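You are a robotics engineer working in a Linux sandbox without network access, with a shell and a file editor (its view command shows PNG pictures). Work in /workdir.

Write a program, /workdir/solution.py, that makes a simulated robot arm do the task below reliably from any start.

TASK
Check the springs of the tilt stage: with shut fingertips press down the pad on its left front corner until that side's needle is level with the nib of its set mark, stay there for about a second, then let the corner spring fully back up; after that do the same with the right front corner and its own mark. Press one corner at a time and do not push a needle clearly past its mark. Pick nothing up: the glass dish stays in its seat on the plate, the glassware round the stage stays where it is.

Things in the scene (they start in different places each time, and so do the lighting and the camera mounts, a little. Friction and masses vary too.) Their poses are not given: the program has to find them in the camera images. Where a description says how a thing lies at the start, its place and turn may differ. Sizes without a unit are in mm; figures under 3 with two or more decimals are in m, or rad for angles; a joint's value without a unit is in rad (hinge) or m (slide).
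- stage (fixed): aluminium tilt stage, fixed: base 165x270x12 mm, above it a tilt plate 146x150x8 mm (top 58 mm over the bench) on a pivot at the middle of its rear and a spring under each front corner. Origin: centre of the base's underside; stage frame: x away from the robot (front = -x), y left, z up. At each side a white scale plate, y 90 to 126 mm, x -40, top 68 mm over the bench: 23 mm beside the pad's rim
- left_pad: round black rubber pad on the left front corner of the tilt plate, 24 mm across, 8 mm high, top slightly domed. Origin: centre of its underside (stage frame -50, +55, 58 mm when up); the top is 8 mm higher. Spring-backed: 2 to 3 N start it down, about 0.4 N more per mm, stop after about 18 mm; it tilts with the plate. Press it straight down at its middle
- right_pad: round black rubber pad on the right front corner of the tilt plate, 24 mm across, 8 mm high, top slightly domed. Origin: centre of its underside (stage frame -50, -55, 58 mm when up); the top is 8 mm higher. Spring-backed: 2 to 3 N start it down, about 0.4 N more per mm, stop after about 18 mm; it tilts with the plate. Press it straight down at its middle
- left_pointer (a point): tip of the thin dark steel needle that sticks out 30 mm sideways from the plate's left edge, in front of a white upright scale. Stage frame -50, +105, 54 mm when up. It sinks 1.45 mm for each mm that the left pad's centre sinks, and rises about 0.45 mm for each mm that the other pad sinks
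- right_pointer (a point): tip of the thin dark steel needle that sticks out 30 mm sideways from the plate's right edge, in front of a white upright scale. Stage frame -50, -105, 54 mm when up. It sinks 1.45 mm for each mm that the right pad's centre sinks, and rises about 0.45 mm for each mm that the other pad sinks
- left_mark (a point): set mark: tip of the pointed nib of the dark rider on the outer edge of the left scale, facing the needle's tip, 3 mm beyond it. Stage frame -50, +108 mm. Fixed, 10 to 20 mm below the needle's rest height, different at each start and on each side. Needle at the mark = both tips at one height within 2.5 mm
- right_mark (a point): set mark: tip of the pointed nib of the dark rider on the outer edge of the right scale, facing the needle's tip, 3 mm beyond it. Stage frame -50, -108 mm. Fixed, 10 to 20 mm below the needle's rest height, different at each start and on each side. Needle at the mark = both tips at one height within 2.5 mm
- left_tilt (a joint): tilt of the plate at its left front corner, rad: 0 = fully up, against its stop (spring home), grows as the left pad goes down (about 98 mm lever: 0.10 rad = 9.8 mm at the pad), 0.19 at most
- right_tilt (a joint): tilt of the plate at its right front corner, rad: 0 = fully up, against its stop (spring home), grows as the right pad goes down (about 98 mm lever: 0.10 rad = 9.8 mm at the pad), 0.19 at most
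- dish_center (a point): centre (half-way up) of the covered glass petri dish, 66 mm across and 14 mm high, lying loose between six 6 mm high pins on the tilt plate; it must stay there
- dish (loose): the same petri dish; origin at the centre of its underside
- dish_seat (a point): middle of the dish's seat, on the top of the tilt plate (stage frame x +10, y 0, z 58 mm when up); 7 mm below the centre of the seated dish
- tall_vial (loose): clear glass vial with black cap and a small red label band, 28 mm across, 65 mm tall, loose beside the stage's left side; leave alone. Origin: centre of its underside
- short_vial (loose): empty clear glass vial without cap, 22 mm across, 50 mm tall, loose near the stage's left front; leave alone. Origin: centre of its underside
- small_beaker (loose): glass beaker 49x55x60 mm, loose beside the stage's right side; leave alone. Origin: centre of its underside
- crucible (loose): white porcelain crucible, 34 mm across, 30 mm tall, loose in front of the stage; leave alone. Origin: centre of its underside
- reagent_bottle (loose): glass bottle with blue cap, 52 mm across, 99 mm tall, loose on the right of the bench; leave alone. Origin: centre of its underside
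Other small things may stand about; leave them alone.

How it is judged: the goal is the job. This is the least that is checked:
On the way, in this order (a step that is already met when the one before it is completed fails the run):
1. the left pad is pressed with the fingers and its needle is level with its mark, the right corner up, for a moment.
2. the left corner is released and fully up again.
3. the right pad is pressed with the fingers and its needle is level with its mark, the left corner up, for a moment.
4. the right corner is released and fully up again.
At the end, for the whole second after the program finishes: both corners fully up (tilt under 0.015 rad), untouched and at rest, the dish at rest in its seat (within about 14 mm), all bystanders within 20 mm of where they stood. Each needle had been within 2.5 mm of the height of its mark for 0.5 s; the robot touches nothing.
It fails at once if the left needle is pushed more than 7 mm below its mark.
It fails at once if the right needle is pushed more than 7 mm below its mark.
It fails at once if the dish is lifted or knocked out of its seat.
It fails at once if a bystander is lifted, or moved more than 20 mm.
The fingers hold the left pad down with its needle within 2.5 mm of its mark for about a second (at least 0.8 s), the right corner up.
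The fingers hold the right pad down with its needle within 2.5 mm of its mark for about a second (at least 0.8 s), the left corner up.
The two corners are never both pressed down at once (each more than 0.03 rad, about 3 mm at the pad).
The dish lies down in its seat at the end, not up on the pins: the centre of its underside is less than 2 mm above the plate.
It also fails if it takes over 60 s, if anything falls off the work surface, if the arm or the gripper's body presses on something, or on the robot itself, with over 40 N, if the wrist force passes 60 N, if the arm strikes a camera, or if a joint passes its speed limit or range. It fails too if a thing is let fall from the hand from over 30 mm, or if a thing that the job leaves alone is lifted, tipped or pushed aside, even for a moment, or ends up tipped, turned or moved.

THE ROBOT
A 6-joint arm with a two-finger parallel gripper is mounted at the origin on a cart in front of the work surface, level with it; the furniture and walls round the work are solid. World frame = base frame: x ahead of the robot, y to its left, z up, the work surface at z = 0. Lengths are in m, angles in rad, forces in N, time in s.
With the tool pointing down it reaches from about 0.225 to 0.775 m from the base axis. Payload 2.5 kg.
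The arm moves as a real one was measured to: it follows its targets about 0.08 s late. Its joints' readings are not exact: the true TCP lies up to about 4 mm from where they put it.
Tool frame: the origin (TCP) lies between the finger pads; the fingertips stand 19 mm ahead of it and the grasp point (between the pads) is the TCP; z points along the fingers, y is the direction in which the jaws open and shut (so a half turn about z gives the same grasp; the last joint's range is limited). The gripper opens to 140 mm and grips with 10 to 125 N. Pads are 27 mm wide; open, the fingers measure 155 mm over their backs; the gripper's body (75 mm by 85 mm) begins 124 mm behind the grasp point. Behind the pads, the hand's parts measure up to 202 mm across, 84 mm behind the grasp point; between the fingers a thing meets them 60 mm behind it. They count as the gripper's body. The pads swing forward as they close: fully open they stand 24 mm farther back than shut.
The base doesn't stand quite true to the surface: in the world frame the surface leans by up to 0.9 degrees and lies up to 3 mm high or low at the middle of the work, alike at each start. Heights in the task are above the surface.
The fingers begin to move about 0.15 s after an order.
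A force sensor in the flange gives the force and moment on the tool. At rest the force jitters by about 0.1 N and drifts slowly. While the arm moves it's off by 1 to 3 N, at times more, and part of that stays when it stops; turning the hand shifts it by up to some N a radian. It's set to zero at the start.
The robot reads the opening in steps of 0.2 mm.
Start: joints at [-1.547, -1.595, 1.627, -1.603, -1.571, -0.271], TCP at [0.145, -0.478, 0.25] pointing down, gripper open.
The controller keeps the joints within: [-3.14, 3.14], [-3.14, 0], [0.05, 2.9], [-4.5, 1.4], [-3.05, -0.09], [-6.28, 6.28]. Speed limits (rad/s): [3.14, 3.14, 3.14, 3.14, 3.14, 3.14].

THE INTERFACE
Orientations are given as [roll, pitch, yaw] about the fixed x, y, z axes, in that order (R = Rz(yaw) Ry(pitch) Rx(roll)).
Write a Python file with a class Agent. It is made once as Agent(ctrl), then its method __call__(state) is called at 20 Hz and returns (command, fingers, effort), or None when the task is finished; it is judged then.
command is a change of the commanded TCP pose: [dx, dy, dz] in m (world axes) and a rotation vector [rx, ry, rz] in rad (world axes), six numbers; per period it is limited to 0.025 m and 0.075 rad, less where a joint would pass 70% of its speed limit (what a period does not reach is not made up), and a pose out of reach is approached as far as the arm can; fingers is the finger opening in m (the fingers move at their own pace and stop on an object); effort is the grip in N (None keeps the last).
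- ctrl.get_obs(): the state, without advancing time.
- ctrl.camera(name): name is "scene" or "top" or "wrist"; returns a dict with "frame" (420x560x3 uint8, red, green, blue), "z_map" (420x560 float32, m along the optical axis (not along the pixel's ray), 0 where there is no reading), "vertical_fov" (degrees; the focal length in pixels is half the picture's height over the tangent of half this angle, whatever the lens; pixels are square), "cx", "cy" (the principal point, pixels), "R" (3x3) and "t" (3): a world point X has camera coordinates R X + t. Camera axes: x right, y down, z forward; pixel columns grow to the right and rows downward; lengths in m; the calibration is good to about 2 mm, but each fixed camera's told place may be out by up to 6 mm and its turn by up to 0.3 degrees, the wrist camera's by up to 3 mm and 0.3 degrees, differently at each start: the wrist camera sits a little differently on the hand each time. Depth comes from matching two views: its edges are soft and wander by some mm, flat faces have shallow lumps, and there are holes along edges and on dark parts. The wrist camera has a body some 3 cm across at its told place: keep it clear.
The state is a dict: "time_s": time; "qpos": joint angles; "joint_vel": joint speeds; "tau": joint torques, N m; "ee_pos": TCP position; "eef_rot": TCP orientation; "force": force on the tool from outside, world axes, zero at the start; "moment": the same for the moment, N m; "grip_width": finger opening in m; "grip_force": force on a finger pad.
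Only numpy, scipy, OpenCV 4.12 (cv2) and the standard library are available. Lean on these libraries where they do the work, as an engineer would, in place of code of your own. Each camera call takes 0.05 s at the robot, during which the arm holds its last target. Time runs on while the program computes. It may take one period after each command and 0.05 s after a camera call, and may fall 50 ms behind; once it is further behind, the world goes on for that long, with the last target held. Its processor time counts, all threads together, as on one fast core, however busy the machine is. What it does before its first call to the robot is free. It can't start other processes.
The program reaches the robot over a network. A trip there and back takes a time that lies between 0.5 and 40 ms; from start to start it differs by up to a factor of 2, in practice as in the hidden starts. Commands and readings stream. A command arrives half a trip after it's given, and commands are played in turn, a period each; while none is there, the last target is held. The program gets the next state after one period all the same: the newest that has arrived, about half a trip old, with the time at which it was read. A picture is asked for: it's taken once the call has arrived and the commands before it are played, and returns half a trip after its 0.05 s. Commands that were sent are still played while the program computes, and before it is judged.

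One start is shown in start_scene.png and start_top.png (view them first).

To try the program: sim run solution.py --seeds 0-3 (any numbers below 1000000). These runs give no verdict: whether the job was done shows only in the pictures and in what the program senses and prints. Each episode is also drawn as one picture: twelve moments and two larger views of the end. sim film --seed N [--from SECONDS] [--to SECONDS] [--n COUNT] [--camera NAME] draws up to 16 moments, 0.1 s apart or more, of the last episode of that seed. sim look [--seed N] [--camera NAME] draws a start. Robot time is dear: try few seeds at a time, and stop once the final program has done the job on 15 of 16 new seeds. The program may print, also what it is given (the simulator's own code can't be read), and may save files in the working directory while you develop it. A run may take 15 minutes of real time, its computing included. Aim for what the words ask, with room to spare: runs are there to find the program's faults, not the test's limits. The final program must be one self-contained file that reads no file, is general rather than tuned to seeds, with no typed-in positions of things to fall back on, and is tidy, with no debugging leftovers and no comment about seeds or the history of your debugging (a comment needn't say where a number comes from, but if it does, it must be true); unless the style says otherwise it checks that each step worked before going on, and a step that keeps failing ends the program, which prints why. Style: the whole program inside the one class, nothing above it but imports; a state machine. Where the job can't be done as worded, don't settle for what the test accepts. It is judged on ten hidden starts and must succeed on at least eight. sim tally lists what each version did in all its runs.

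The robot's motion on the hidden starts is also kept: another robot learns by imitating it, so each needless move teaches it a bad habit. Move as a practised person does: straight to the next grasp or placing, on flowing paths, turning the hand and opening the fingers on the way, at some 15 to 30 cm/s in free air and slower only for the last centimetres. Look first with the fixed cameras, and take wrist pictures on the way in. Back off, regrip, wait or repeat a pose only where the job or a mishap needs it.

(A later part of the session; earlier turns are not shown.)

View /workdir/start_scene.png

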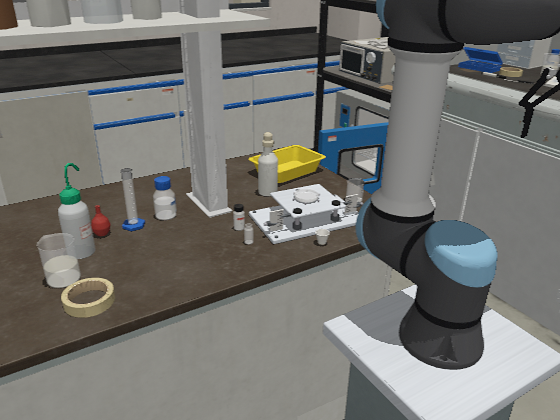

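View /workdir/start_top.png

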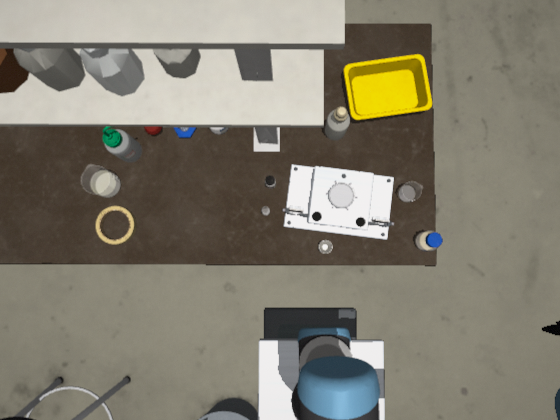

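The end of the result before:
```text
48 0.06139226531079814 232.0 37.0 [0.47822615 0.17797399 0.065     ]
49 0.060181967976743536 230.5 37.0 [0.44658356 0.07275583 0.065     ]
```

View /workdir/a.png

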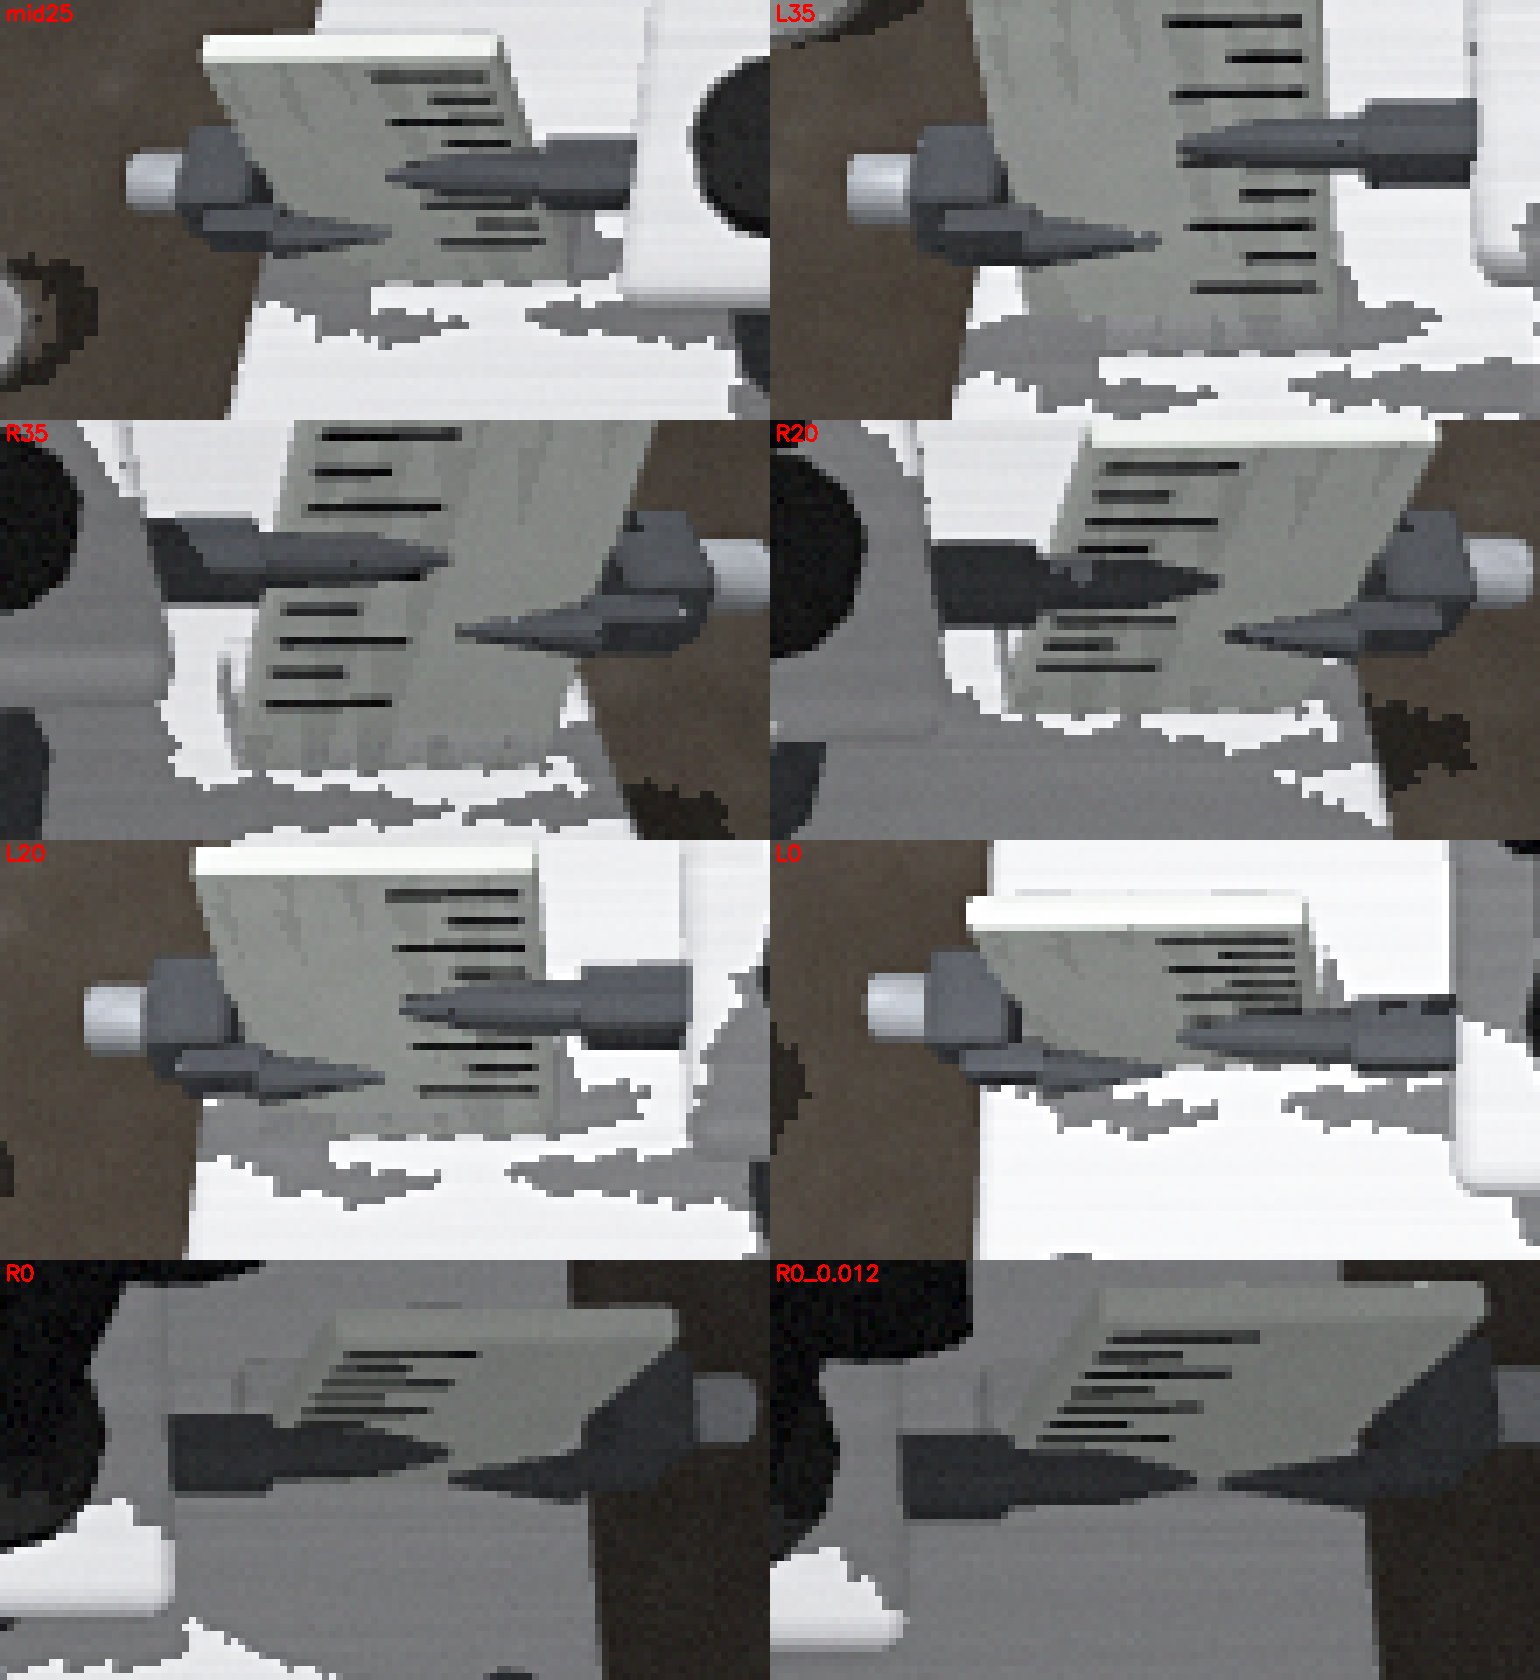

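```bash
cd /workdir; cat > solution.py <<'E'
import itertools

import cv2
import numpy as np
from scipy.interpolate import BPoly
from scipy.spatial.transform import Rotation


class Agent:
    """Presses each front corner of the tilt stage until its needle meets its mark.

    States: survey, then for each corner travel, sight, press, hold, release and
    confirm, then leave. The shut hand leans towards the robot, so that the wrist
    camera sees the scales from the front, and moves straight down and up on the pad.
    Positions of the hand are those of the lower edge of its fingertips.
    """

    DT = 0.05
    UP = np.array([0.0, 0.0, 1.0])
    SIDES = (("left", 1), ("right", -1))

    # Stage: its frame is kept with the origin midway between the pads' centres.
    PLATE_TOP = 0.058
    PAD_Y = 0.055
    PAD_HALF_HEIGHT = 0.004
    NEEDLE_Y, NEEDLE_REST_Z = 0.105, -0.008
    NIB_Y = 0.108
    MARK_DROP = (0.010, 0.020)
    NEEDLE_PER_PAD = 1.45
    NEEDLE_SLOPE_PER_DROP = 6.25

    # Outlines as (distance outwards from the tip, radius), and the spans matched.
    NEEDLE_OUTLINE = ((-0.013, 0.0027), (-0.009, 0.0025), (-0.004, 0.0016), (0.0, 0.0003))
    NIB_OUTLINE = ((0.0, 0.0003), (0.011, 0.0022))
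    GRID = 0.00025
    MIN_MATCH = 0.5

    # Hand and motion.
    LEAN = np.radians(25)
    TIP_IN_TOOL = np.array([0.011, 0.0, 0.019])
    GRIP = 40.0
    HOVER = 0.035
    CLEAR = 0.010
    FREE_SPEED, NEAR_SPEED, PRESS_SPEED, RELEASE_SPEED = 0.28, 0.08, 0.025, 0.04
    FREE_ACCEL, NEAR_ACCEL = 0.6, 0.2

    # Checks.
    LEVEL_TOLERANCE = 0.001
    HOLD_TOLERANCE = 0.0016
    UP_TOLERANCE = 0.0018
    HOLD_TIME = 1.0
    SETTLE_TIME = 0.15
    MAX_FORCE = 20.0
    MAX_TRIES = 5

    def __init__(self, ctrl):
        self.ctrl = ctrl
        self.state = self._survey
        self.obs = None
        self.entered = 0.0
        self.tries = 0
        self.corner = 0

        self.tip = self.rot = None          # commanded pose of the fingertips
        self.tip_in_camera = None
        self.path = self.arc = None
        self.done = self.speed = 0.0
        self.limits = self.turn = None

        self.origin = self.axes = None      # stage frame
        self.rest_z = self.rest_gap = None  # needle height and needle-to-mark gap when up
        self.contact_z = None
        self.free_force = None
        self.checkpoint_z = None
        self.level_since = None

    def __call__(self, state):
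        self.obs = state
        if self.tip is None:
            self.rot = Rotation.from_euler("xyz", state["eef_rot"])
            self.tip = state["ee_pos"] + self.rot.apply(self.TIP_IN_TOOL)
        tcp, rot = self._tcp(), self.rot
        # A state returns True once it has used this period, else the next one runs at once.
        while self.state is not None and not self.state():
            pass
        if self.state is None:
            return None
        command = np.r_[self._tcp() - tcp, (self.rot * rot.inv()).as_rotvec()]
        return command, 0.0, self.GRIP

    # ------------------------------------------------------------------ states

    def _survey(self):
        """Find the stage from above and set off for the first pad."""
        if not self._locate_stage(self.ctrl.camera("top")):
            return self._retry("the top camera does not show the two pads")
        wrist = self.ctrl.camera("wrist")
        self.tip_in_camera = wrist["R"] @ self.tip + wrist["t"]
        stage_yaw = np.arctan2(self.axes[0, 1], self.axes[0, 0])
        leaning = Rotation.from_euler("xyz", [np.pi, self.LEAN, np.pi + stage_yaw])
        hover = self._pad_top() + self.HOVER * self.UP
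        self._plan([hover + 0.11 * self.UP, hover], self.FREE_SPEED, self.NEAR_SPEED,
                   self.FREE_ACCEL, leaning)
        return self._enter(self._travel)

    def _travel(self):
        return self._advance() or self._enter(self._sight)

    def _sight(self):
        """On the way in, refine the pad's place and read how far down the mark is."""
        view = self.ctrl.camera("wrist")
        if not self._locate_stage(view):
            return self._retry("the wrist camera does not show the two pads")
        reading = self._read_scale(view, self.NEEDLE_REST_Z, 0.004,
                                   self.NEEDLE_REST_Z - np.mean(self.MARK_DROP), 0.009)
        if reading is None:
            return self._retry("the needle and its mark cannot be made out")
        gap = reading[0] - reading[1]
        if not self.MARK_DROP[0] - 0.002 < gap < self.MARK_DROP[1] + 0.002:
            return self._retry(f"the mark reads {gap * 1000:.1f} mm below the needle")
        self.rest_z, self.rest_gap = reading[0], gap
        self.free_force = np.array(self.obs["force"])

        pad = self._pad_top()
        stroke = gap / self.NEEDLE_PER_PAD
        self.contact_z = pad[2]
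        self.checkpoint_z = pad[2] - 0.6 * stroke
        above = pad + 0.5 * self.HOVER * self.UP
        self._plan([above + 0.008 * self.UP, above, above, pad + 0.002 * self.UP],
                   self.NEAR_SPEED, self.PRESS_SPEED, self.NEAR_ACCEL)
        return self._enter(self._descend)

    def _descend(self):
        if self._overloaded():
            return self._fail("the hand met something on its way down")
        if self._advance():
            return True
        self._plan_press(self.contact_z - self.rest_gap / self.NEEDLE_PER_PAD)
        return self._enter(self._press)

    def _press(self):
        """Push straight down; part of the way there, correct the stroke from the needle."""
        if self._overloaded():
            return self._fail("the pad does not give way")
        if self.checkpoint_z is not None and self.tip[2] < self.checkpoint_z:
            self.checkpoint_z = None
            gap, tip_z = self._read_gap()
            if gap is not None:
                self._plan_press(min(tip_z - gap / self.NEEDLE_PER_PAD, self.tip[2]))
        if self._advance():
            return True
        self.level_since = None
        return self._enter(self._hold, self.tries)

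    def _hold(self):
        """Watch the needle stay at the mark; trim the depth if it is off."""
        if self._elapsed() < self.SETTLE_TIME:
            return True
        now = self.obs["time_s"]
        gap, _ = self._read_gap()
        if gap is None:
            return self._retry("the needle cannot be read while the pad is down")
        tolerance = self.LEVEL_TOLERANCE if self.level_since is None else self.HOLD_TOLERANCE
        if abs(gap) > tolerance:
            self.tries += 1
            if self.tries >= self.MAX_TRIES:
                return self._fail(f"the needle stays {gap * 1000:.1f} mm off its mark")
            self._plan_press(self.tip[2] - gap / self.NEEDLE_PER_PAD)
            return self._enter(self._press, self.tries)
        if self.level_since is None:
            self.level_since = now
        if now - self.level_since < self.HOLD_TIME - self.SETTLE_TIME:
            return True
        print(f"{self.SIDES[self.corner][0]} needle held {gap * 1000:+.1f} mm from its mark, "
              f"{self.rest_gap * 1000:.1f} mm below rest")
        rise = self.rest_gap / self.NEEDLE_PER_PAD + self.CLEAR
        self._plan([self.tip + rise * self.UP], self.RELEASE_SPEED, self.RELEASE_SPEED,
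                   self.NEAR_ACCEL)
        return self._enter(self._release)

    def _release(self):
        return self._advance() or self._enter(self._confirm)

    def _confirm(self):
        """Check that the corner sprang back, then go on to the next pad or away."""
        gap, _ = self._read_gap()
        if gap is None or abs(gap - self.rest_gap) > self.UP_TOLERANCE:
            return self._retry("the needle is not seen back at its rest height")
        if self.corner + 1 == len(self.SIDES):
            return self._withdraw()
        self.corner += 1
        hover = self._pad_top() + self.HOVER * self.UP
        self._plan([self.tip + 0.04 * self.UP, hover + 0.025 * self.UP, hover],
                   self.FREE_SPEED, self.NEAR_SPEED, self.FREE_ACCEL)
        return self._enter(self._travel)

    def _leave(self):
        return self._advance() or self._enter(None)

    # ------------------------------------------------------------- transitions

    def _enter(self, state, tries=0):
        self.state, self.tries, self.entered = state, tries, self.obs["time_s"]
        return False

    def _elapsed(self):
        return self.obs["time_s"] - self.entered

    def _retry(self, reason):
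        """Stand still for a period and run the same state again, a few times at most."""
        self.tries += 1
        self.speed = 0.0
        return self.tries < self.MAX_TRIES or self._fail(reason)

    def _fail(self, reason):
        print(f"Stopped at the {self.SIDES[self.corner][0]} corner: {reason}")
        self.speed = 0.0
        return self._enter(None) if self.origin is None else self._withdraw()

    def _withdraw(self):
        height = max(self.tip[2], self._pad_top()[2] + self.HOVER)
        self._plan([np.r_[self.tip[:2], height]], self.NEAR_SPEED, 0.0, self.NEAR_ACCEL)
        return self._enter(self._leave)

    def _overloaded(self):
        return np.linalg.norm(self.obs["force"] - self.free_force) > self.MAX_FORCE

    # ------------------------------------------------------------------ motion

    def _tcp(self):
        return self.tip - self.rot.apply(self.TIP_IN_TOOL)

    def _pad_top(self):
        side = self.SIDES[self.corner][1]
        return self.origin + np.array([0.0, side * self.PAD_Y, self.PAD_HALF_HEIGHT]) @ self.axes

    def _plan(self, points, top_speed, end_speed, accel, rot=None):
        """Start a Bezier path from the commanded pose, keeping the present speed."""
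        control = np.array([self.tip, *points])
        self.path = BPoly(control[:, None, :], [0, 1])(np.linspace(0, 1, 200))
        self.arc = np.r_[0, np.cumsum(np.linalg.norm(np.diff(self.path, axis=0), axis=1))]
        self.done = 0.0
        self.limits = top_speed, end_speed, accel
        self.turn = None if rot is None else (self.rot, (rot * self.rot.inv()).as_rotvec())

    def _plan_press(self, height):
        self._plan([np.r_[self.tip[:2], height]], self.PRESS_SPEED, 0.0, self.NEAR_ACCEL)

    def _advance(self):
        """Move one period along the path; False once its end has been commanded."""
        top_speed, end_speed, accel = self.limits
        length = self.arc[-1]
        left = length - self.done
        if left < max(1e-6, 0.5 * end_speed * self.DT):
            self.speed = min(self.speed, end_speed)
            return False
        gain = accel * self.DT
        braking = np.sqrt(end_speed ** 2 + 2 * accel * left + gain ** 2 / 4) - gain / 2
        self.speed = min(self.speed + gain, top_speed, braking)
        self.done = min(self.done + self.speed * self.DT, length)
        self.tip = np.array([np.interp(self.done, self.arc, axis) for axis in self.path.T])
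        if self.turn is not None:
            # Turn evenly along the path and ease out before its end.
            share = min(self.done / length / 0.95, 1.0)
            share = (share - max(share - 0.7, 0.0) ** 2 / 0.6) / 0.85
            self.rot = Rotation.from_rotvec(share * self.turn[1]) * self.turn[0]
        return True

    # -------------------------------------------------------------- perception

    @staticmethod
    def _focal(view):
        return view["frame"].shape[0] / 2 / np.tan(np.radians(view["vertical_fov"]) / 2)

    @staticmethod
    def _eye(view):
        return -view["R"].T @ view["t"]

    def _rays(self, view, u, v):
        """World directions through pixels, scaled to unit depth."""
        f = self._focal(view)
        return np.stack([(u - view["cx"]) / f, (v - view["cy"]) / f, np.ones_like(u)], -1) @ view["R"]

    def _pad_candidates(self, view):
        """Centres of the dark, pad-sized discs that lie on something at the plate's height."""
        eye, f = self._eye(view), self._focal(view)
        grey = cv2.cvtColor(view["frame"], cv2.COLOR_RGB2GRAY)
        pad_px = 0.024 * f / (eye[2] - self.PLATE_TOP)
        size = int(1.5 * pad_px) | 1
        surround = cv2.morphologyEx(grey, cv2.MORPH_CLOSE, np.ones((size, size), np.uint8))
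        dark = (grey < 0.35 * surround).astype(np.uint8)
        _, _, stats, centres = cv2.connectedComponentsWithStats(dark)
        sized = (stats[:, 4] > 0.2 * pad_px ** 2) & (stats[:, 4] < 1.5 * pad_px ** 2)
        angles = np.linspace(0, 2 * np.pi, 60, endpoint=False)
        found = []
        for (_, _, w, h, area), (u, v) in zip(stats[sized], centres[sized]):
            if area < 0.6 * w * h or max(w, h) > 1.6 * min(w, h):
                continue
            ring_u = np.clip(np.rint(u + 0.75 * w * np.cos(angles)), 0, grey.shape[1] - 1)
            ring_v = np.clip(np.rint(v + 0.75 * h * np.sin(angles)), 0, grey.shape[0] - 1)
            depth = view["z_map"][ring_v.astype(int), ring_u.astype(int)]
            if np.mean(depth > 0) < 0.3:
                continue
            height = np.median((eye[2] + self._rays(view, ring_u, ring_v)[:, 2] * depth)[depth > 0])
            if abs(height - self.PLATE_TOP) < 0.02:
                ray = self._rays(view, u, v)
                found.append(eye + ray * (height + self.PAD_HALF_HEIGHT - eye[2]) / ray[2])
        return found

    def _locate_stage(self, view):
        """Set the stage frame from the two pads; False if they are not seen."""
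        def spacing_error(pair):
            return abs(np.linalg.norm(pair[0] - pair[1]) - 2 * self.PAD_Y)

        pairs = itertools.combinations(self._pad_candidates(view), 2)
        if self.origin is not None:
            pairs = (p for p in pairs if np.linalg.norm(np.mean(p, axis=0) - self.origin) < 0.03)
        pair = min(pairs, key=spacing_error, default=None)
        if pair is None or spacing_error(pair) > 0.006:
            return False
        right, left = sorted(pair, key=lambda pad: pad[1])
        self.origin = (left + right) / 2
        across = np.r_[(left - right)[:2], 0.0]
        across /= np.linalg.norm(across)
        self.axes = np.array([np.cross(across, self.UP), across, self.UP])
        return True

    def _read_gap(self):
        """Height of the needle over its mark (None if unreadable), and the tip's height then."""
        view = self.ctrl.camera("wrist")
        tip_z = (view["R"].T @ (self.tip_in_camera - view["t"]))[2]
        drop = max(self.contact_z - tip_z, 0.0) * self.NEEDLE_PER_PAD
        reading = self._read_scale(view, self.rest_z - drop, 0.008,
                                   self.rest_z - self.rest_gap, 0.003)
        return (None if reading is None else reading[0] - reading[1]), tip_z

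    def _read_scale(self, view, needle_z, needle_range, nib_z, nib_range):
        """Stage heights of the needle's tip and of the nib, each searched round a guess."""
        slope = (needle_z - self.NEEDLE_REST_Z) * self.NEEDLE_SLOPE_PER_DROP
        needle = self._match_tip(view, self.NEEDLE_OUTLINE, self.NEEDLE_Y, needle_z, needle_range, slope)
        nib = self._match_tip(view, self.NIB_OUTLINE, self.NIB_Y, nib_z, nib_range, 0.0)
        return None if needle is None or nib is None else (needle, nib)

    def _rectify(self, view, ys, zs):
        """The picture resampled on the upright plane through the needle and the nib."""
        y, z = np.meshgrid(self.SIDES[self.corner][1] * ys, zs)
        world = self.origin + y[..., None] * self.axes[1] + z[..., None] * self.axes[2]
        seen = world @ view["R"].T + view["t"]
        pixels = seen[..., :2] / seen[..., 2:] * self._focal(view) + [view["cx"], view["cy"]]
        return cv2.remap(view["frame"], pixels.astype(np.float32), None, cv2.INTER_LINEAR)

    def _match_tip(self, view, outline, tip_y, guess_z, reach, slope):
        """Height of the tip of a dark cone in front of the scale, or None."""
        along, radius = np.transpose(outline)
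        half, play = 0.0065, 0.002
        ys = np.arange(along[0] - play, along[-1] + play, self.GRID)
        zs = np.arange(-reach - half, reach + half, self.GRID)
        patch = self._rectify(view, tip_y + ys, guess_z + zs)
        grey = cv2.cvtColor(patch, cv2.COLOR_RGB2GRAY).astype(np.float32)
        darkness = np.clip((1 - grey / max(np.percentile(grey, 65), 1.0)) / 0.3, 0, 1)

        # Seen from above, a round body covers more than its diameter on the upright plane.
        to_eye = (self._eye(view) - self.origin) @ self.axes.T
        stretch = np.hypot(to_eye[0], to_eye[2] - guess_z) / abs(to_eye[0])
        y, z = np.meshgrid(np.arange(along[0], along[-1], self.GRID), np.arange(-half, half, self.GRID))
        inside = stretch * np.interp(y, along, radius) - np.abs(z - slope * y)
        template = np.clip(0.5 + inside / 0.001, 0, 1).astype(np.float32)
        scores = cv2.matchTemplate(darkness, template, cv2.TM_CCOEFF_NORMED)
        _, score, _, (_, row) = cv2.minMaxLoc(scores)
        if score < self.MIN_MATCH or row in (0, len(scores) - 1):
            return None
        return guess_z + zs[row] + half
E
cat > dbg_tail.py <<'E'

import pickle, os, time
Base = Agent
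class Spy:
    def __init__(s,c,a): s.c=c; s.a=a
    def camera(s,n):
        v=s.c.camera(n); a=s.a
        a.pics.append(dict(name=n,view=v,state=a.state.__name__,t=a.obs['time_s'],corner=a.corner,m=[]))
        return v
class Agent(Base):
    def __init__(s,c):
        super().__init__(Spy(c,s)); s.pics=[]; s.log=[]
    def _match_tip(s,view,*a):
        r=super()._match_tip(view,*a); s.pics[-1]['m'].append((a,r)); s.pics[-1]['frame']=(s.origin,s.axes); return r
    def __call__(s,st):
        r=super().__call__(st)
        s.log.append((st,s.tip.copy(),s.state.__name__ if s.state else None,s.contact_z))
        if r is None:
            fn='d/r%d.pkl'%(time.time_ns()//1000%10**11); pickle.dump((s.pics,s.log),open(fn,'wb')); print(fn)
            for p in s.pics:
                if p['m']: print(p['state'],round(p['t'],2),[None if r is None else round(r*1e3,2) for a,r in p['m']],end='; ')
        return r
E
cat solution.py dbg_tail.py > dbg.py; sim run dbg.py --seeds 1-2
```

```text
seed 1: ran (9.28 s)
  peaks (forces smoothed over 0.04 s; joint_speed as a share of its limit): {'wrist_N': 9.09, 'joint_speed': 0.58}
  printed:
    left needle held -0.2 mm from its mark, 11.7 mm below rest
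    Stopped at the right corner: the wrist camera does not show the two pads
    d/r24644868477.pkl
    _sight 3.27 [np.float64(-6.5), np.float64(-18.25)]; _press 4.19 [np.float64(-7.24), np.float64(-18.75)]; _hold 4.71 [np.float64(-16.87), np.float64(-18.5)]; _hold 5.08 [np.float64(-18.99), np.float64(-18.5)]; _hold 5.19 [np.float64(-18.74), np.float64(-18.5)]; _hold 5.31 [np.float64(-18.99), np.float64(-18.5)]; _hold 5.42 [np.float64(-18.73), np.float64(-18.5)]; _hold 5.54 [np.float64(-18.98), np.float64(-18.5)]; _hold 5.66 [np.float64(-18.99), np.float64(-18.5)]; _hold 5.78 [np.float64(-18.98), np.float64(-18.5)]; _hold 5.89 [np.float64(-18.73), np.float64(-18.5)]; _hold 6.01 [np.float64(-18.73), np.float64(-18.5)]; _confirm 6.62 [np.float64(-6.5), np.float64(-18.75)]; 
seed 2: ran (10.44 s)
  peaks (forces smoothed over 0.04 s; joint_speed as a share of its limit): {'wrist_N': 9.46, 'joint_speed': 0.7}
  printed:
    Stopped at the left corner: the needle stays -10.4 mm off its mark
    d/r24648691440.pkl
    _sight 3.17 [np.float64(-7.25), np.float64(-25.75)]; _press 4.18 [np.float64(-10.12), np.float64(-26.0)]; _hold 4.85 [np.float64(-26.59), np.float64(-26.0)]; _hold 4.97 [np.float64(-26.57), np.float64(-26.0)]; _hold 5.08 [np.float64(-36.07), np.float64(-26.0)]; _hold 5.7 [np.float64(-16.05), np.float64(-26.0)]; _hold 6.32 [np.float64(-26.45), np.float64(-26.0)]; _hold 6.43 [np.float64(-26.43), np.float64(-26.0)]; _hold 6.55 [np.float64(-35.68), np.float64(-26.0)]; _hold 7.17 [np.float64(-15.82), np.float64(-26.0)]; _hold 7.83 [np.float64(-26.68), np.float64(-26.0)]; _hold 7.94 [np.float64(-26.67), np.float64(-26.0)]; _hold 8.06 [np.float64(-36.42), np.float64(-26.0)]; 
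seed 1 drawn, picture: /workdir/pics/film_7_1.png
seed 2 drawn, picture: /workdir/pics/film_7_2.png
2 run
```

```bash
cd /workdir; cat > v4.py <<'E'
import pickle,cv2,numpy as np,sys
from solution import Agent
def crop(p,sc=6):
    c=p['view'];o,ax=p['frame'];s=1-2*p['corner']
    f=Agent._focal(c)
    def pr(X):
        q=c['R']@(o+np.array(X)@ax)+c['t'];return np.array([q[0]/q[2]*f+c['cx'],q[1]/q[2]*f+c['cy']])
    u,v=pr([0,s*.1,-.018]).astype(int)
    a=cv2.resize(c['frame'][v-27:v+27,u-40:u+40,::-1],None,fx=sc,fy=sc,interpolation=cv2.INTER_NEAREST)
    for (ar,r) in p['m']:
        if r is not None:
            q=(pr([0,s*ar[1],r])-[u-40,v-27]+.5)*sc; cv2.circle(a,tuple(q.astype(int)),2,(0,0,255),-1)
    a=a[::-1,::-1].copy(); cv2.putText(a,p['state']+' %.2f'%p['t'],(5,20),0,.6,(0,255,255),2); return a
def sheet(ims,n,fn='a.png'):
    while len(ims)%n: ims.append(ims[0]*0)
    cv2.imwrite(fn,np.vstack([np.hstack(ims[i:i+n]) for i in range(0,len(ims),n)]))
if __name__=='__main__':
  A,la=pickle.load(open('d/r24644868477.pkl','rb'));B,lb=pickle.load(open('d/r24648691440.pkl','rb'))
  sheet([crop(p) for p in A if p['m']][:4]+[crop(p) for p in B if p['m']][:5],3)
  cv2.imwrite('b.png',np.hstack([A[-1]['view']['frame'],B[6]['view']['frame']])[...,::-1])
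  for st,tip,s,cz in lb[:115]: print(round(st['time_s'],2),s,(st['ee_pos']*1e3).round(1),(tip*1e3).round(1),st['force'].round(1),np.abs(st['joint_vel']).max().round(2),cz)
  a=Agent(None);print(a._pad_candidates(A[-1]['view']))
E
python3 v4.py
```

View /workdir/a.png

View /workdir/b.png

```text
0.0 _travel [ 145.3 -478.4  250.2] [ 149.1 -487.6  231.2] [0. 0. 0.] 0.0 None
0.17 _travel [ 145.3 -478.4  250.2] [ 150.5 -484.9  231.1] [-0.2 -0.2  0.1] 0.02 None
0.22 _travel [ 145.6 -477.7  250.1] [ 152.4 -480.9  231. ] [-0.4 -0.4  0.3] 0.1 None
0.27 _travel [ 146.5 -476.   250.1] [ 155.1 -475.5  230.9] [-0.2 -1.7 -0.2] 0.21 None
0.32 _travel [ 148.1 -472.9  250. ] [ 158.4 -468.8  230.8] [-0.6 -1.  -1. ] 0.33 None
0.37 _travel [ 150.4 -468.6  249.9] [ 162.4 -460.7  230.6] [-1.  -1.5 -0.8] 0.45 None
0.42 _travel [ 153.4 -462.9  249.8] [ 167.  -451.3  230.3] [-0.4 -1.2 -1.7] 0.57 None
0.47 _travel [ 157.  -455.8  249.7] [ 172.3 -440.5  230.1] [ 0.5 -1.1 -1.1] 0.68 None
0.52 _travel [ 161.4 -447.4  249.6] [ 178.2 -428.4  229.7] [-0.8 -2.3 -1. ] 0.8 None
0.57 _travel [ 166.5 -437.7  249.4] [ 184.4 -415.8  229.4] [-0.2 -0.4 -0. ] 0.92 None
0.62 _travel [ 172.3 -426.6  249.2] [ 190.6 -403.3  229. ] [-0.6 -0.3 -0.5] 1.03 None
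0.67 _travel [ 178.5 -414.7  248.9] [ 196.7 -390.7  228.5] [-0.   0.4 -0.4] 1.08 None
0.72 _travel [ 184.9 -402.4  248.7] [ 202.9 -378.1  228.1] [ 0.3 -1.1  0.9] 1.1 None
0.77 _travel [ 191.4 -389.9  248.4] [ 209.1 -365.6  227.6] [-0.3 -2.2 -0.8] 1.11 None
0.82 _travel [ 197.9 -377.5  248.1] [ 215.2 -353.   227.1] [-0.1 -1.1  1.6] 1.12 None
0.87 _travel [ 204.4 -365.1  247.7] [ 221.4 -340.5  226.6] [ 0.  -2.1  0.1] 1.13 None
0.92 _travel [ 210.8 -352.7  247.3] [ 227.6 -327.9  226. ] [-0.6 -2.5  0.1] 1.14 None
0.97 _travel [ 217.3 -340.3  246.9] [ 233.7 -315.4  225.4] [-1.4 -1.3  2. ] 1.15 None
1.02 _travel [ 223.7 -328.   246.4] [ 239.9 -302.8  224.8] [-0.4 -1.6  1. ] 1.16 None
1.07 _travel [ 230.2 -315.6  246. ] [ 246.1 -290.2  224.2] [-1.2 -2.4  0.9] 1.18 None
1.12 _travel [ 236.6 -303.3  245.4] [ 252.2 -277.7  223.5] [-0.5 -1.8  0.7] 1.19 None
1.17 _travel [ 243.  -291.   244.9] [ 258.4 -265.1  222.8] [-1.8 -2.2  0.4] 1.21 None
1.22 _travel [ 249.4 -278.7  244.3] [ 264.5 -252.6  222. ] [-2.3 -2.5  0.2] 1.23 None
1.27 _travel [ 255.8 -266.4  243.7] [ 270.7 -240.1  221.2] [-2.9 -2.2 -0.3] 1.26 None
1.32 _travel [ 262.1 -254.1  243.1] [ 276.9 -227.5  220.3] [-2.3 -3.3 -0.6] 1.29 None
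1.37 _travel [ 268.5 -241.8  242.4] [ 283.  -215.   219.5] [-1.9 -2.4 -1.9] 1.32 None
1.42 _travel [ 274.8 -229.6  241.6] [ 289.2 -202.4  218.5] [-0.6 -2.9 -3.1] 1.35 None
1.47 _travel [ 281.2 -217.3  240.9] [ 295.3 -189.9  217.5] [-1.2 -1.5 -1.7] 1.39 None
1.52 _travel [ 287.5 -205.1  240. ] [ 301.5 -177.4  216.5] [-0.6 -1.  -0.9] 1.44 None
1.57 _travel [ 293.8 -192.9  239.2] [ 307.6 -164.8  215.4] [-2.9 -0.9 -0.1] 1.49 None
1.62 _travel [ 300.  -180.7  238.2] [ 313.8 -152.3  214.3] [-1.5 -1.3 -1.4] 1.54 None
1.67 _travel [ 306.3 -168.5  237.3] [ 319.9 -139.8  213.1] [-3.6 -1.3 -1. ] 1.6 None
1.72 _travel [ 312.5 -156.3  236.2] [ 326.1 -127.3  211.8] [-2.1 -2.2 -1.8] 1.67 None
1.77 _travel [ 318.8 -144.2  235.2] [ 332.2 -114.8  210.5] [-1.9 -2.4 -1.3] 1.74 None
1.82 _travel [ 325. -132.  234.] [ 338.4 -102.3  209.1] [-1.8 -0.5 -1.7] 1.81 None
1.87 _travel [ 331.1 -119.8  232.8] [344.5 -89.8 207.7] [-2.3 -2.3 -0.4] 1.89 None
1.92 _travel [ 337.3 -107.7  231.5] [350.6 -77.3 206.1] [-3.8 -1.9  1.2] 1.96 None
1.97 _travel [343.4 -95.6 230.1] [356.8 -64.8 204.5] [-2.7 -0.6  0.1] 2.03 None
2.02 _travel [349.5 -83.4 228.7] [362.9 -52.3 202.7] [-4.2 -0.4 -0.5] 2.1 None
2.07 _travel [355.6 -71.3 227.1] [369.  -39.9 200.9] [-2.2 -1.9 -1.5] 2.15 None
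2.12 _travel [361.6 -59.3 225.5] [375.1 -27.4 198.9] [-3.2 -0.5 -1.3] 2.17 None
2.17 _travel [367.5 -47.4 223.8] [381.2 -15.  196.9] [-3.7 -0.9 -0.2] 2.18 None
2.22 _travel [373.4 -35.6 222.1] [387.3  -2.6 194.7] [-3.5 -0.3 -1.2] 2.19 None
2.27 _travel [379.3 -23.7 220.2] [393.4   9.8 192.3] [-2.3 -1.4 -0.8] 2.17 None
2.32 _travel [385.2 -11.7 218.1] [399.5  22.2 189.8] [-3.1 -0.9 -0.7] 2.11 None
2.37 _travel [391.2   0.4 215.9] [405.5  34.5 187.1] [-4.1 -0.1 -0.4] 2.02 None
2.42 _travel [397.2  12.6 213.6] [411.6  46.8 184.2] [-5.  -0.  -0.3] 1.91 None
2.47 _travel [403.2  24.8 211.1] [417.6  59.  181.1] [-3.9 -1.2 -1.3] 1.8 None
2.52 _travel [409.1  36.9 208.3] [423.6  71.2 177.7] [-3.7 -0.7 -0.2] 1.67 None
2.57 _travel [415.1  49.  205.4] [429.5  83.3 174. ] [-3.8 -1.   0.3] 1.55 None
2.62 _travel [421.   61.1 202.2] [435.4  95.4 169.8] [-3.8 -0.2 -0.2] 1.43 None
2.67 _travel [426.9  73.2 198.7] [441.3 107.2 165.3] [-5.3 -0.4 -1.1] 1.3 None
2.72 _travel [432.8  85.2 194.9] [447.  118.9 160.1] [-3.9  0.1 -1.3] 1.18 None
2.77 _travel [438.6  97.1 190.7] [452.6 130.3 154.2] [-3.9  0.9 -1.8] 1.06 None
2.82 _travel [444.4 108.8 185.9] [457.8 141.  147.4] [-5.4 -1.2 -1.6] 0.94 None
2.87 _travel [450.1 120.4 180.6] [462.2 150.  140.3] [-4.4  0.3 -0.2] 0.81 None
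2.92 _travel [455.5 131.5 174.4] [465.7 156.9 132.9] [-3.6  1.1 -0.5] 0.7 None
2.97 _travel [460.4 141.5 167.6] [468.1 161.8 125.5] [-3.1 -0.1  0.3] 0.64 None
3.02 _travel [464.4 149.9 160.4] [469.5 164.8 118.5] [-3.   0.2 -0.5] 0.56 None
3.07 _travel [467.5 156.3 152.9] [470.1 166.1 112.4] [-3.6  0.9 -0.6] 0.47 None
3.12 _travel [469.6 160.7 145.6] [470.3 166.4 107.9] [-2.7  1.1 -0.8] 0.44 None
3.17 _descend [470.8 163.3 138.9] [468.8 165.9 104.2] [-2.9  0.6 -1. ] 0.39 0.06940900678110795
3.28 _descend [471.3 164.8 129.9] [467.5 165.4 100.5] [-3.  -0.4 -0.6] 0.11 0.06940900678110795
3.33 _descend [471.  164.6 128.2] [466.4 165.1  96.6] [-2.7 -0.7  0.8] 0.19 0.06940900678110795
3.38 _descend [469.9 164.3 125.1] [465.5 164.8  92.8] [-3.3 -0.6  0. ] 0.22 0.06940900678110795
3.43 _descend [468.7 163.9 121.4] [465.  164.6  88.8] [-3.8 -0.2 -0.5] 0.24 0.06940900678110795
3.48 _descend [467.7 163.5 117.6] [464.8 164.5  84.8] [-4.  -0.4 -0.2] 0.25 0.06940900678110795
3.53 _descend [466.9 163.3 113.7] [464.7 164.5  81.2] [-2.9 -0.6 -0.2] 0.26 0.06940900678110795
3.58 _descend [466.4 163.1 109.8] [464.7 164.5  78.1] [-3.5 -0.6  0.2] 0.26 0.06940900678110795
3.63 _descend [466.2 163.  105.9] [464.7 164.5  75.4] [-3.7 -0.6 -0.5] 0.24 0.06940900678110795
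3.68 _descend [466.1 163.  102.4] [464.7 164.5  73.3] [-4.  -1.5 -0.4] 0.22 0.06940900678110795
3.73 _descend [466.  163.   99.4] [464.7 164.5  71.7] [-4.1 -0.8 -0.8] 0.19 0.06940900678110795
3.78 _press [466.  163.   96.9] [464.7 164.5  70.4] [-4.3  0.2 -0.2] 0.15 0.06940900678110795
3.83 _press [466.  163.   94.9] [464.7 164.5  69.2] [-4.3  0.  -0.1] 0.12 0.06940900678110795
3.88 _press [466.1 163.   93.4] [464.7 164.5  67.9] [-3.9 -0.1 -0. ] 0.1 0.06940900678110795
3.93 _press [466.1 163.   92.1] [464.7 164.5  66.7] [-3.5 -0.2 -0.1] 0.09 0.06940900678110795
3.98 _press [466.1 163.   90.8] [464.7 164.5  65.4] [-3.4 -0.  -0.4] 0.09 0.06940900678110795
4.03 _press [466.1 163.   89.6] [464.7 164.5  64.2] [-3.  -0.8 -0.8] 0.09 0.06940900678110795
4.08 _press [466.1 163.   88.4] [464.7 164.5  62.9] [-3.5 -0.7  1. ] 0.09 0.06940900678110795
4.13 _press [466.2 163.1  87.2] [464.7 164.5  61.7] [-5.2  0.2  3.3] 0.09 0.06940900678110795
4.18 _press [466.2 163.1  86.1] [464.7 164.5  60.4] [-6.7  0.9  4.4] 0.09 0.06940900678110795
4.3 _press [466.2 163.2  84. ] [464.7 164.5  59.2] [-6.   1.4  4.4] 0.03 0.06940900678110795
4.35 _press [466.2 163.3  83.4] [464.7 164.5  57.9] [-6.6  2.1  4.8] 0.07 0.06940900678110795
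4.4 _press [466.2 163.4  82.4] [464.7 164.5  56.7] [-6.8  2.6  5.2] 0.08 0.06940900678110795
4.45 _press [466.2 163.4  81.1] [464.7 164.5  55.4] [-7.2  3.5  5.9] 0.09 0.06940900678110795
4.5 _press [466.2 163.4  79.9] [464.7 164.5  54.2] [-8.1  4.2  6.3] 0.09 0.06940900678110795
4.55 _press [466.2 163.5  78.6] [464.7 164.5  53.3] [-8.2  3.7  6.6] 0.09 0.06940900678110795
4.6 _press [466.2 163.5  77.4] [464.7 164.5  52.9] [-8.3  3.8  6.9] 0.08 0.06940900678110795
4.65 _hold [466.2 163.5  76.4] [464.7 164.5  52.9] [-8.3  3.3  6.8] 0.07 0.06940900678110795
4.7 _hold [466.2 163.5  75.6] [464.7 164.5  52.9] [-8.5  3.3  7. ] 0.04 0.06940900678110795
4.75 _hold [466.1 163.5  75.3] [464.7 164.5  52.9] [-8.4  3.7  6.5] 0.01 0.06940900678110795
4.8 _hold [466.2 163.5  75.2] [464.7 164.5  52.9] [-8.2  3.6  6.6] 0.0 0.06940900678110795
4.85 _hold [466.2 163.6  75.2] [464.7 164.5  52.9] [-8.1  3.6  6.4] 0.0 0.06940900678110795
4.97 _hold [466.2 163.6  75.2] [464.7 164.5  52.9] [-8.   3.6  6.6] 0.0 0.06940900678110795
5.08 _press [466.2 163.6  75.2] [464.7 164.5  53.4] [-8.2  3.5  6.5] 0.0 0.06940900678110795
5.2 _press [466.2 163.6  75.2] [464.7 164.5  54.4] [-8.1  3.9  6.1] 0.01 0.06940900678110795
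5.25 _press [466.1 163.5  75.4] [464.7 164.5  55.6] [-8.   3.7  6.1] 0.03 0.06940900678110795
5.3 _press [466.1 163.5  76. ] [464.7 164.5  56.9] [-8.1  3.7  5.2] 0.06 0.06940900678110795
5.35 _press [466.1 163.5  77. ] [464.7 164.5  58.1] [-8.2  3.4  5.2] 0.08 0.06940900678110795
5.4 _press [466.1 163.5  78.2] [464.7 164.5  59.2] [-8.1  3.4  4.9] 0.09 0.06940900678110795
5.45 _press [466.1 163.4  79.4] [464.7 164.5  59.8] [-7.6  2.6  4.2] 0.09 0.06940900678110795
5.5 _press [466.2 163.4  80.6] [464.7 164.5  59.8] [-7.9  2.2  4. ] 0.07 0.06940900678110795
5.55 _hold [466.2 163.4  81.5] [464.7 164.5  59.8] [-7.5  2.   4. ] 0.04 0.06940900678110795
5.6 _hold [466.2 163.4  82. ] [464.7 164.5  59.8] [-7.3  2.4  4. ] 0.01 0.06940900678110795
5.65 _hold [466.2 163.4  82.1] [464.7 164.5  59.8] [-7.2  2.3  3.8] 0.0 0.06940900678110795
5.7 _press [466.2 163.3  82.1] [464.7 164.5  59.3] [-7.   2.   4.3] 0.0 0.06940900678110795
5.82 _press [466.2 163.3  82.1] [464.7 164.5  58.3] [-7.   2.1  4.3] 0.01 0.06940900678110795
5.87 _press [466.2 163.3  81.9] [464.7 164.5  57.1] [-7.5  1.8  4.8] 0.03 0.06940900678110795
5.92 _press [466.2 163.4  81.3] [464.7 164.5  55.8] [-8.1  2.5  5.3] 0.06 0.06940900678110795
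5.97 _press [466.2 163.4  80.3] [464.7 164.5  54.6] [-8.4  3.1  5.6] 0.08 0.06940900678110795
6.02 _press [466.2 163.5  79. ] [464.7 164.5  53.5] [-8.5  3.4  5.7] 0.09 0.06940900678110795
6.07 _press [466.2 163.5  77.8] [464.7 164.5  53. ] [-8.9  3.6  6.4] 0.08 0.06940900678110795
6.12 _press [466.2 163.5  76.7] [464.7 164.5  52.9] [-8.8  3.7  6.2] 0.07 0.06940900678110795
6.17 _hold [466.2 163.5  75.8] [464.7 164.5  52.9] [-8.4  3.6  6.4] 0.04 0.06940900678110795
6.22 _hold [466.2 163.5  75.4] [464.7 164.5  52.9] [-8.2  3.4  6.3] 0.02 0.06940900678110795
[array([0.48242946, 0.09159266, 0.06408131])]
```

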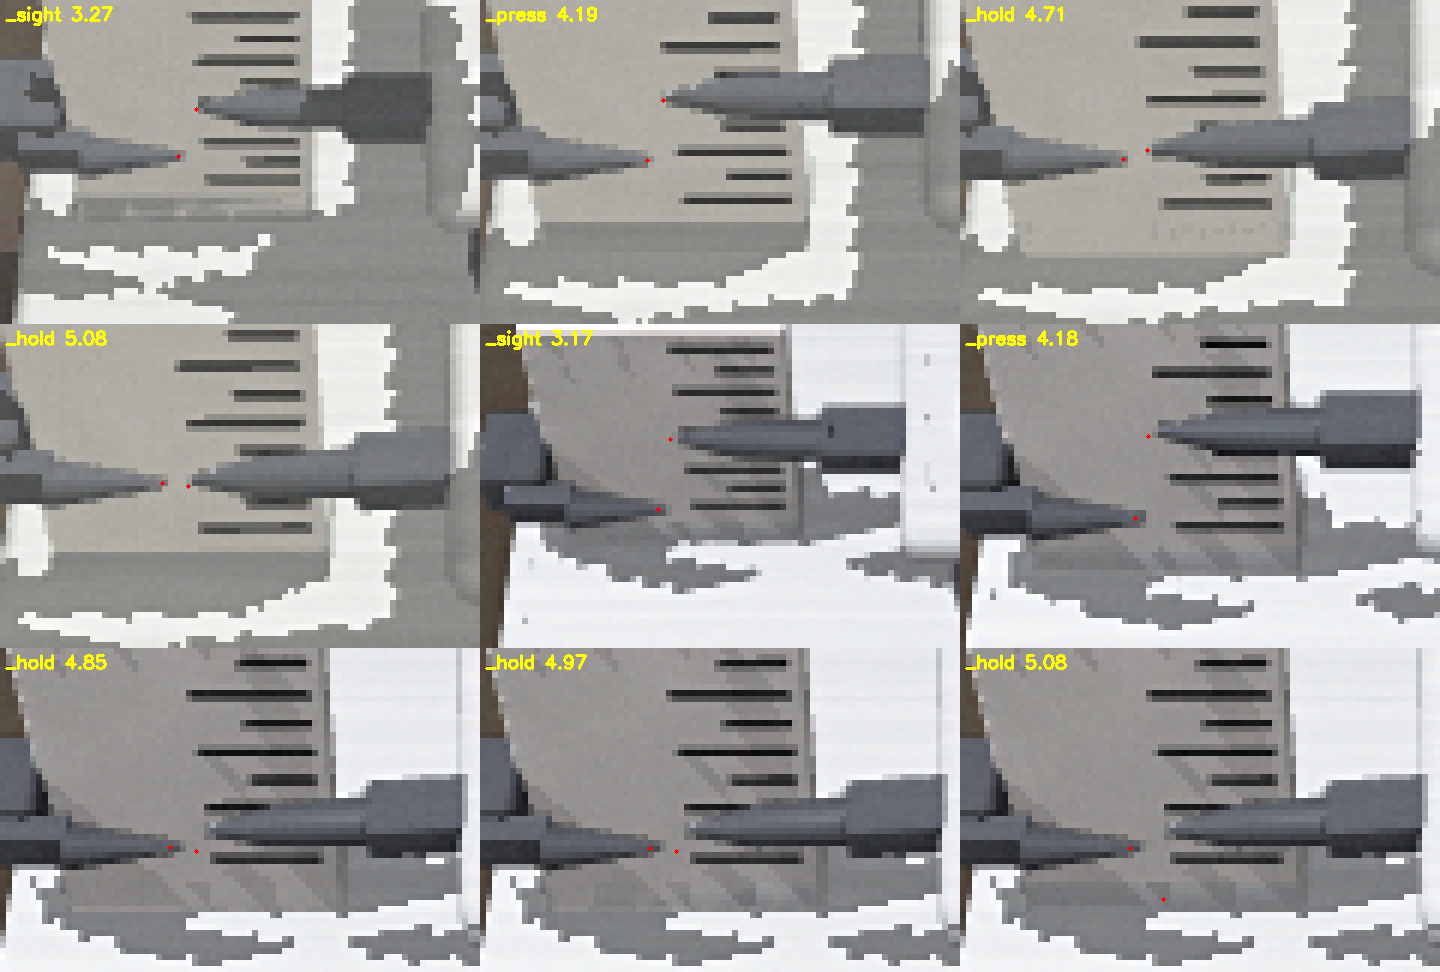

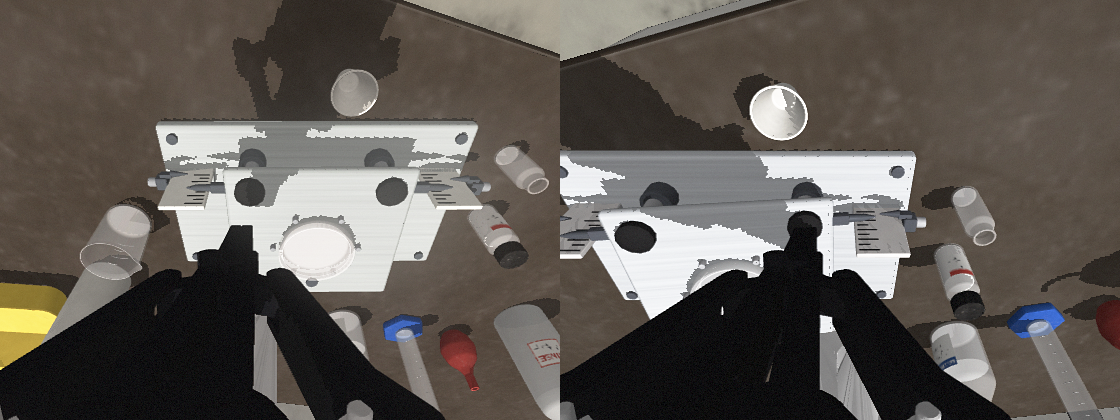

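```bash
cd /workdir; cat > v5.py <<'E'
import pickle,cv2,numpy as np
from solution import Agent
from v4 import sheet
A,la=pickle.load(open('d/r24644868477.pkl','rb'));B,lb=pickle.load(open('d/r24648691440.pkl','rb'))
ex=pickle.load(open('d/ex.pkl','rb'))[0]
items=[(p['view'],p['frame'],0) for p in (A[2],A[5],B[2],B[4])]+[(A[-1]['view'],A[2]['frame'],1)]
a=Agent(None);print(a._locate_stage(ex[0][1]))
items+=[(ex[i][1],(a.origin,a.axes),c) for i,c in((3,1),(4,0))]
ims=[]
for v,(a.origin,a.axes),a.corner in items:
    p=a._rectify(v,np.arange(.08,.128,.000125),np.arange(.002,-.036,-.000125)).astype(np.float32)
    ch=np.log((p[...,2]+10)/(p[...,0]+10)); ch2=np.log((p[...,2]+10)/(p[...,1]+10))
    f=lambda c:cv2.cvtColor(np.clip((c-np.median(c))*700+60,0,255).astype('uint8'),cv2.COLOR_GRAY2BGR)
    ims.append(np.hstack([p[...,::-1].astype('uint8'),f(ch)]))
sheet(ims,2)
g=cv2.cvtColor(A[-1]['view']['frame'],cv2.COLOR_RGB2GRAY);print(g[191,220:290:2],g[191,370:430:2],g[150:215:2,251])
E
python3 v5.py
```

View /workdir/a.png

```text
True
[110 109 115 226 229 231 233  83  66  63  66  66  72  59  56  60  62  61
  60  60  61  61  65 135 133 134 132 131 133 233 224 225 226 226 225] [227 226 230  64  80  84  81  82  86  84  85  84  82  83  83  84  83  82
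  76 202 227 225 127 118 118 117 119 121 116 117] [ 76  76  76  78  79  78 110 112 108 134 184 127 229 235  72  56  60  62
  57  62  58  57  59  58  57  55  56  52 149 231 230 230 232]
```

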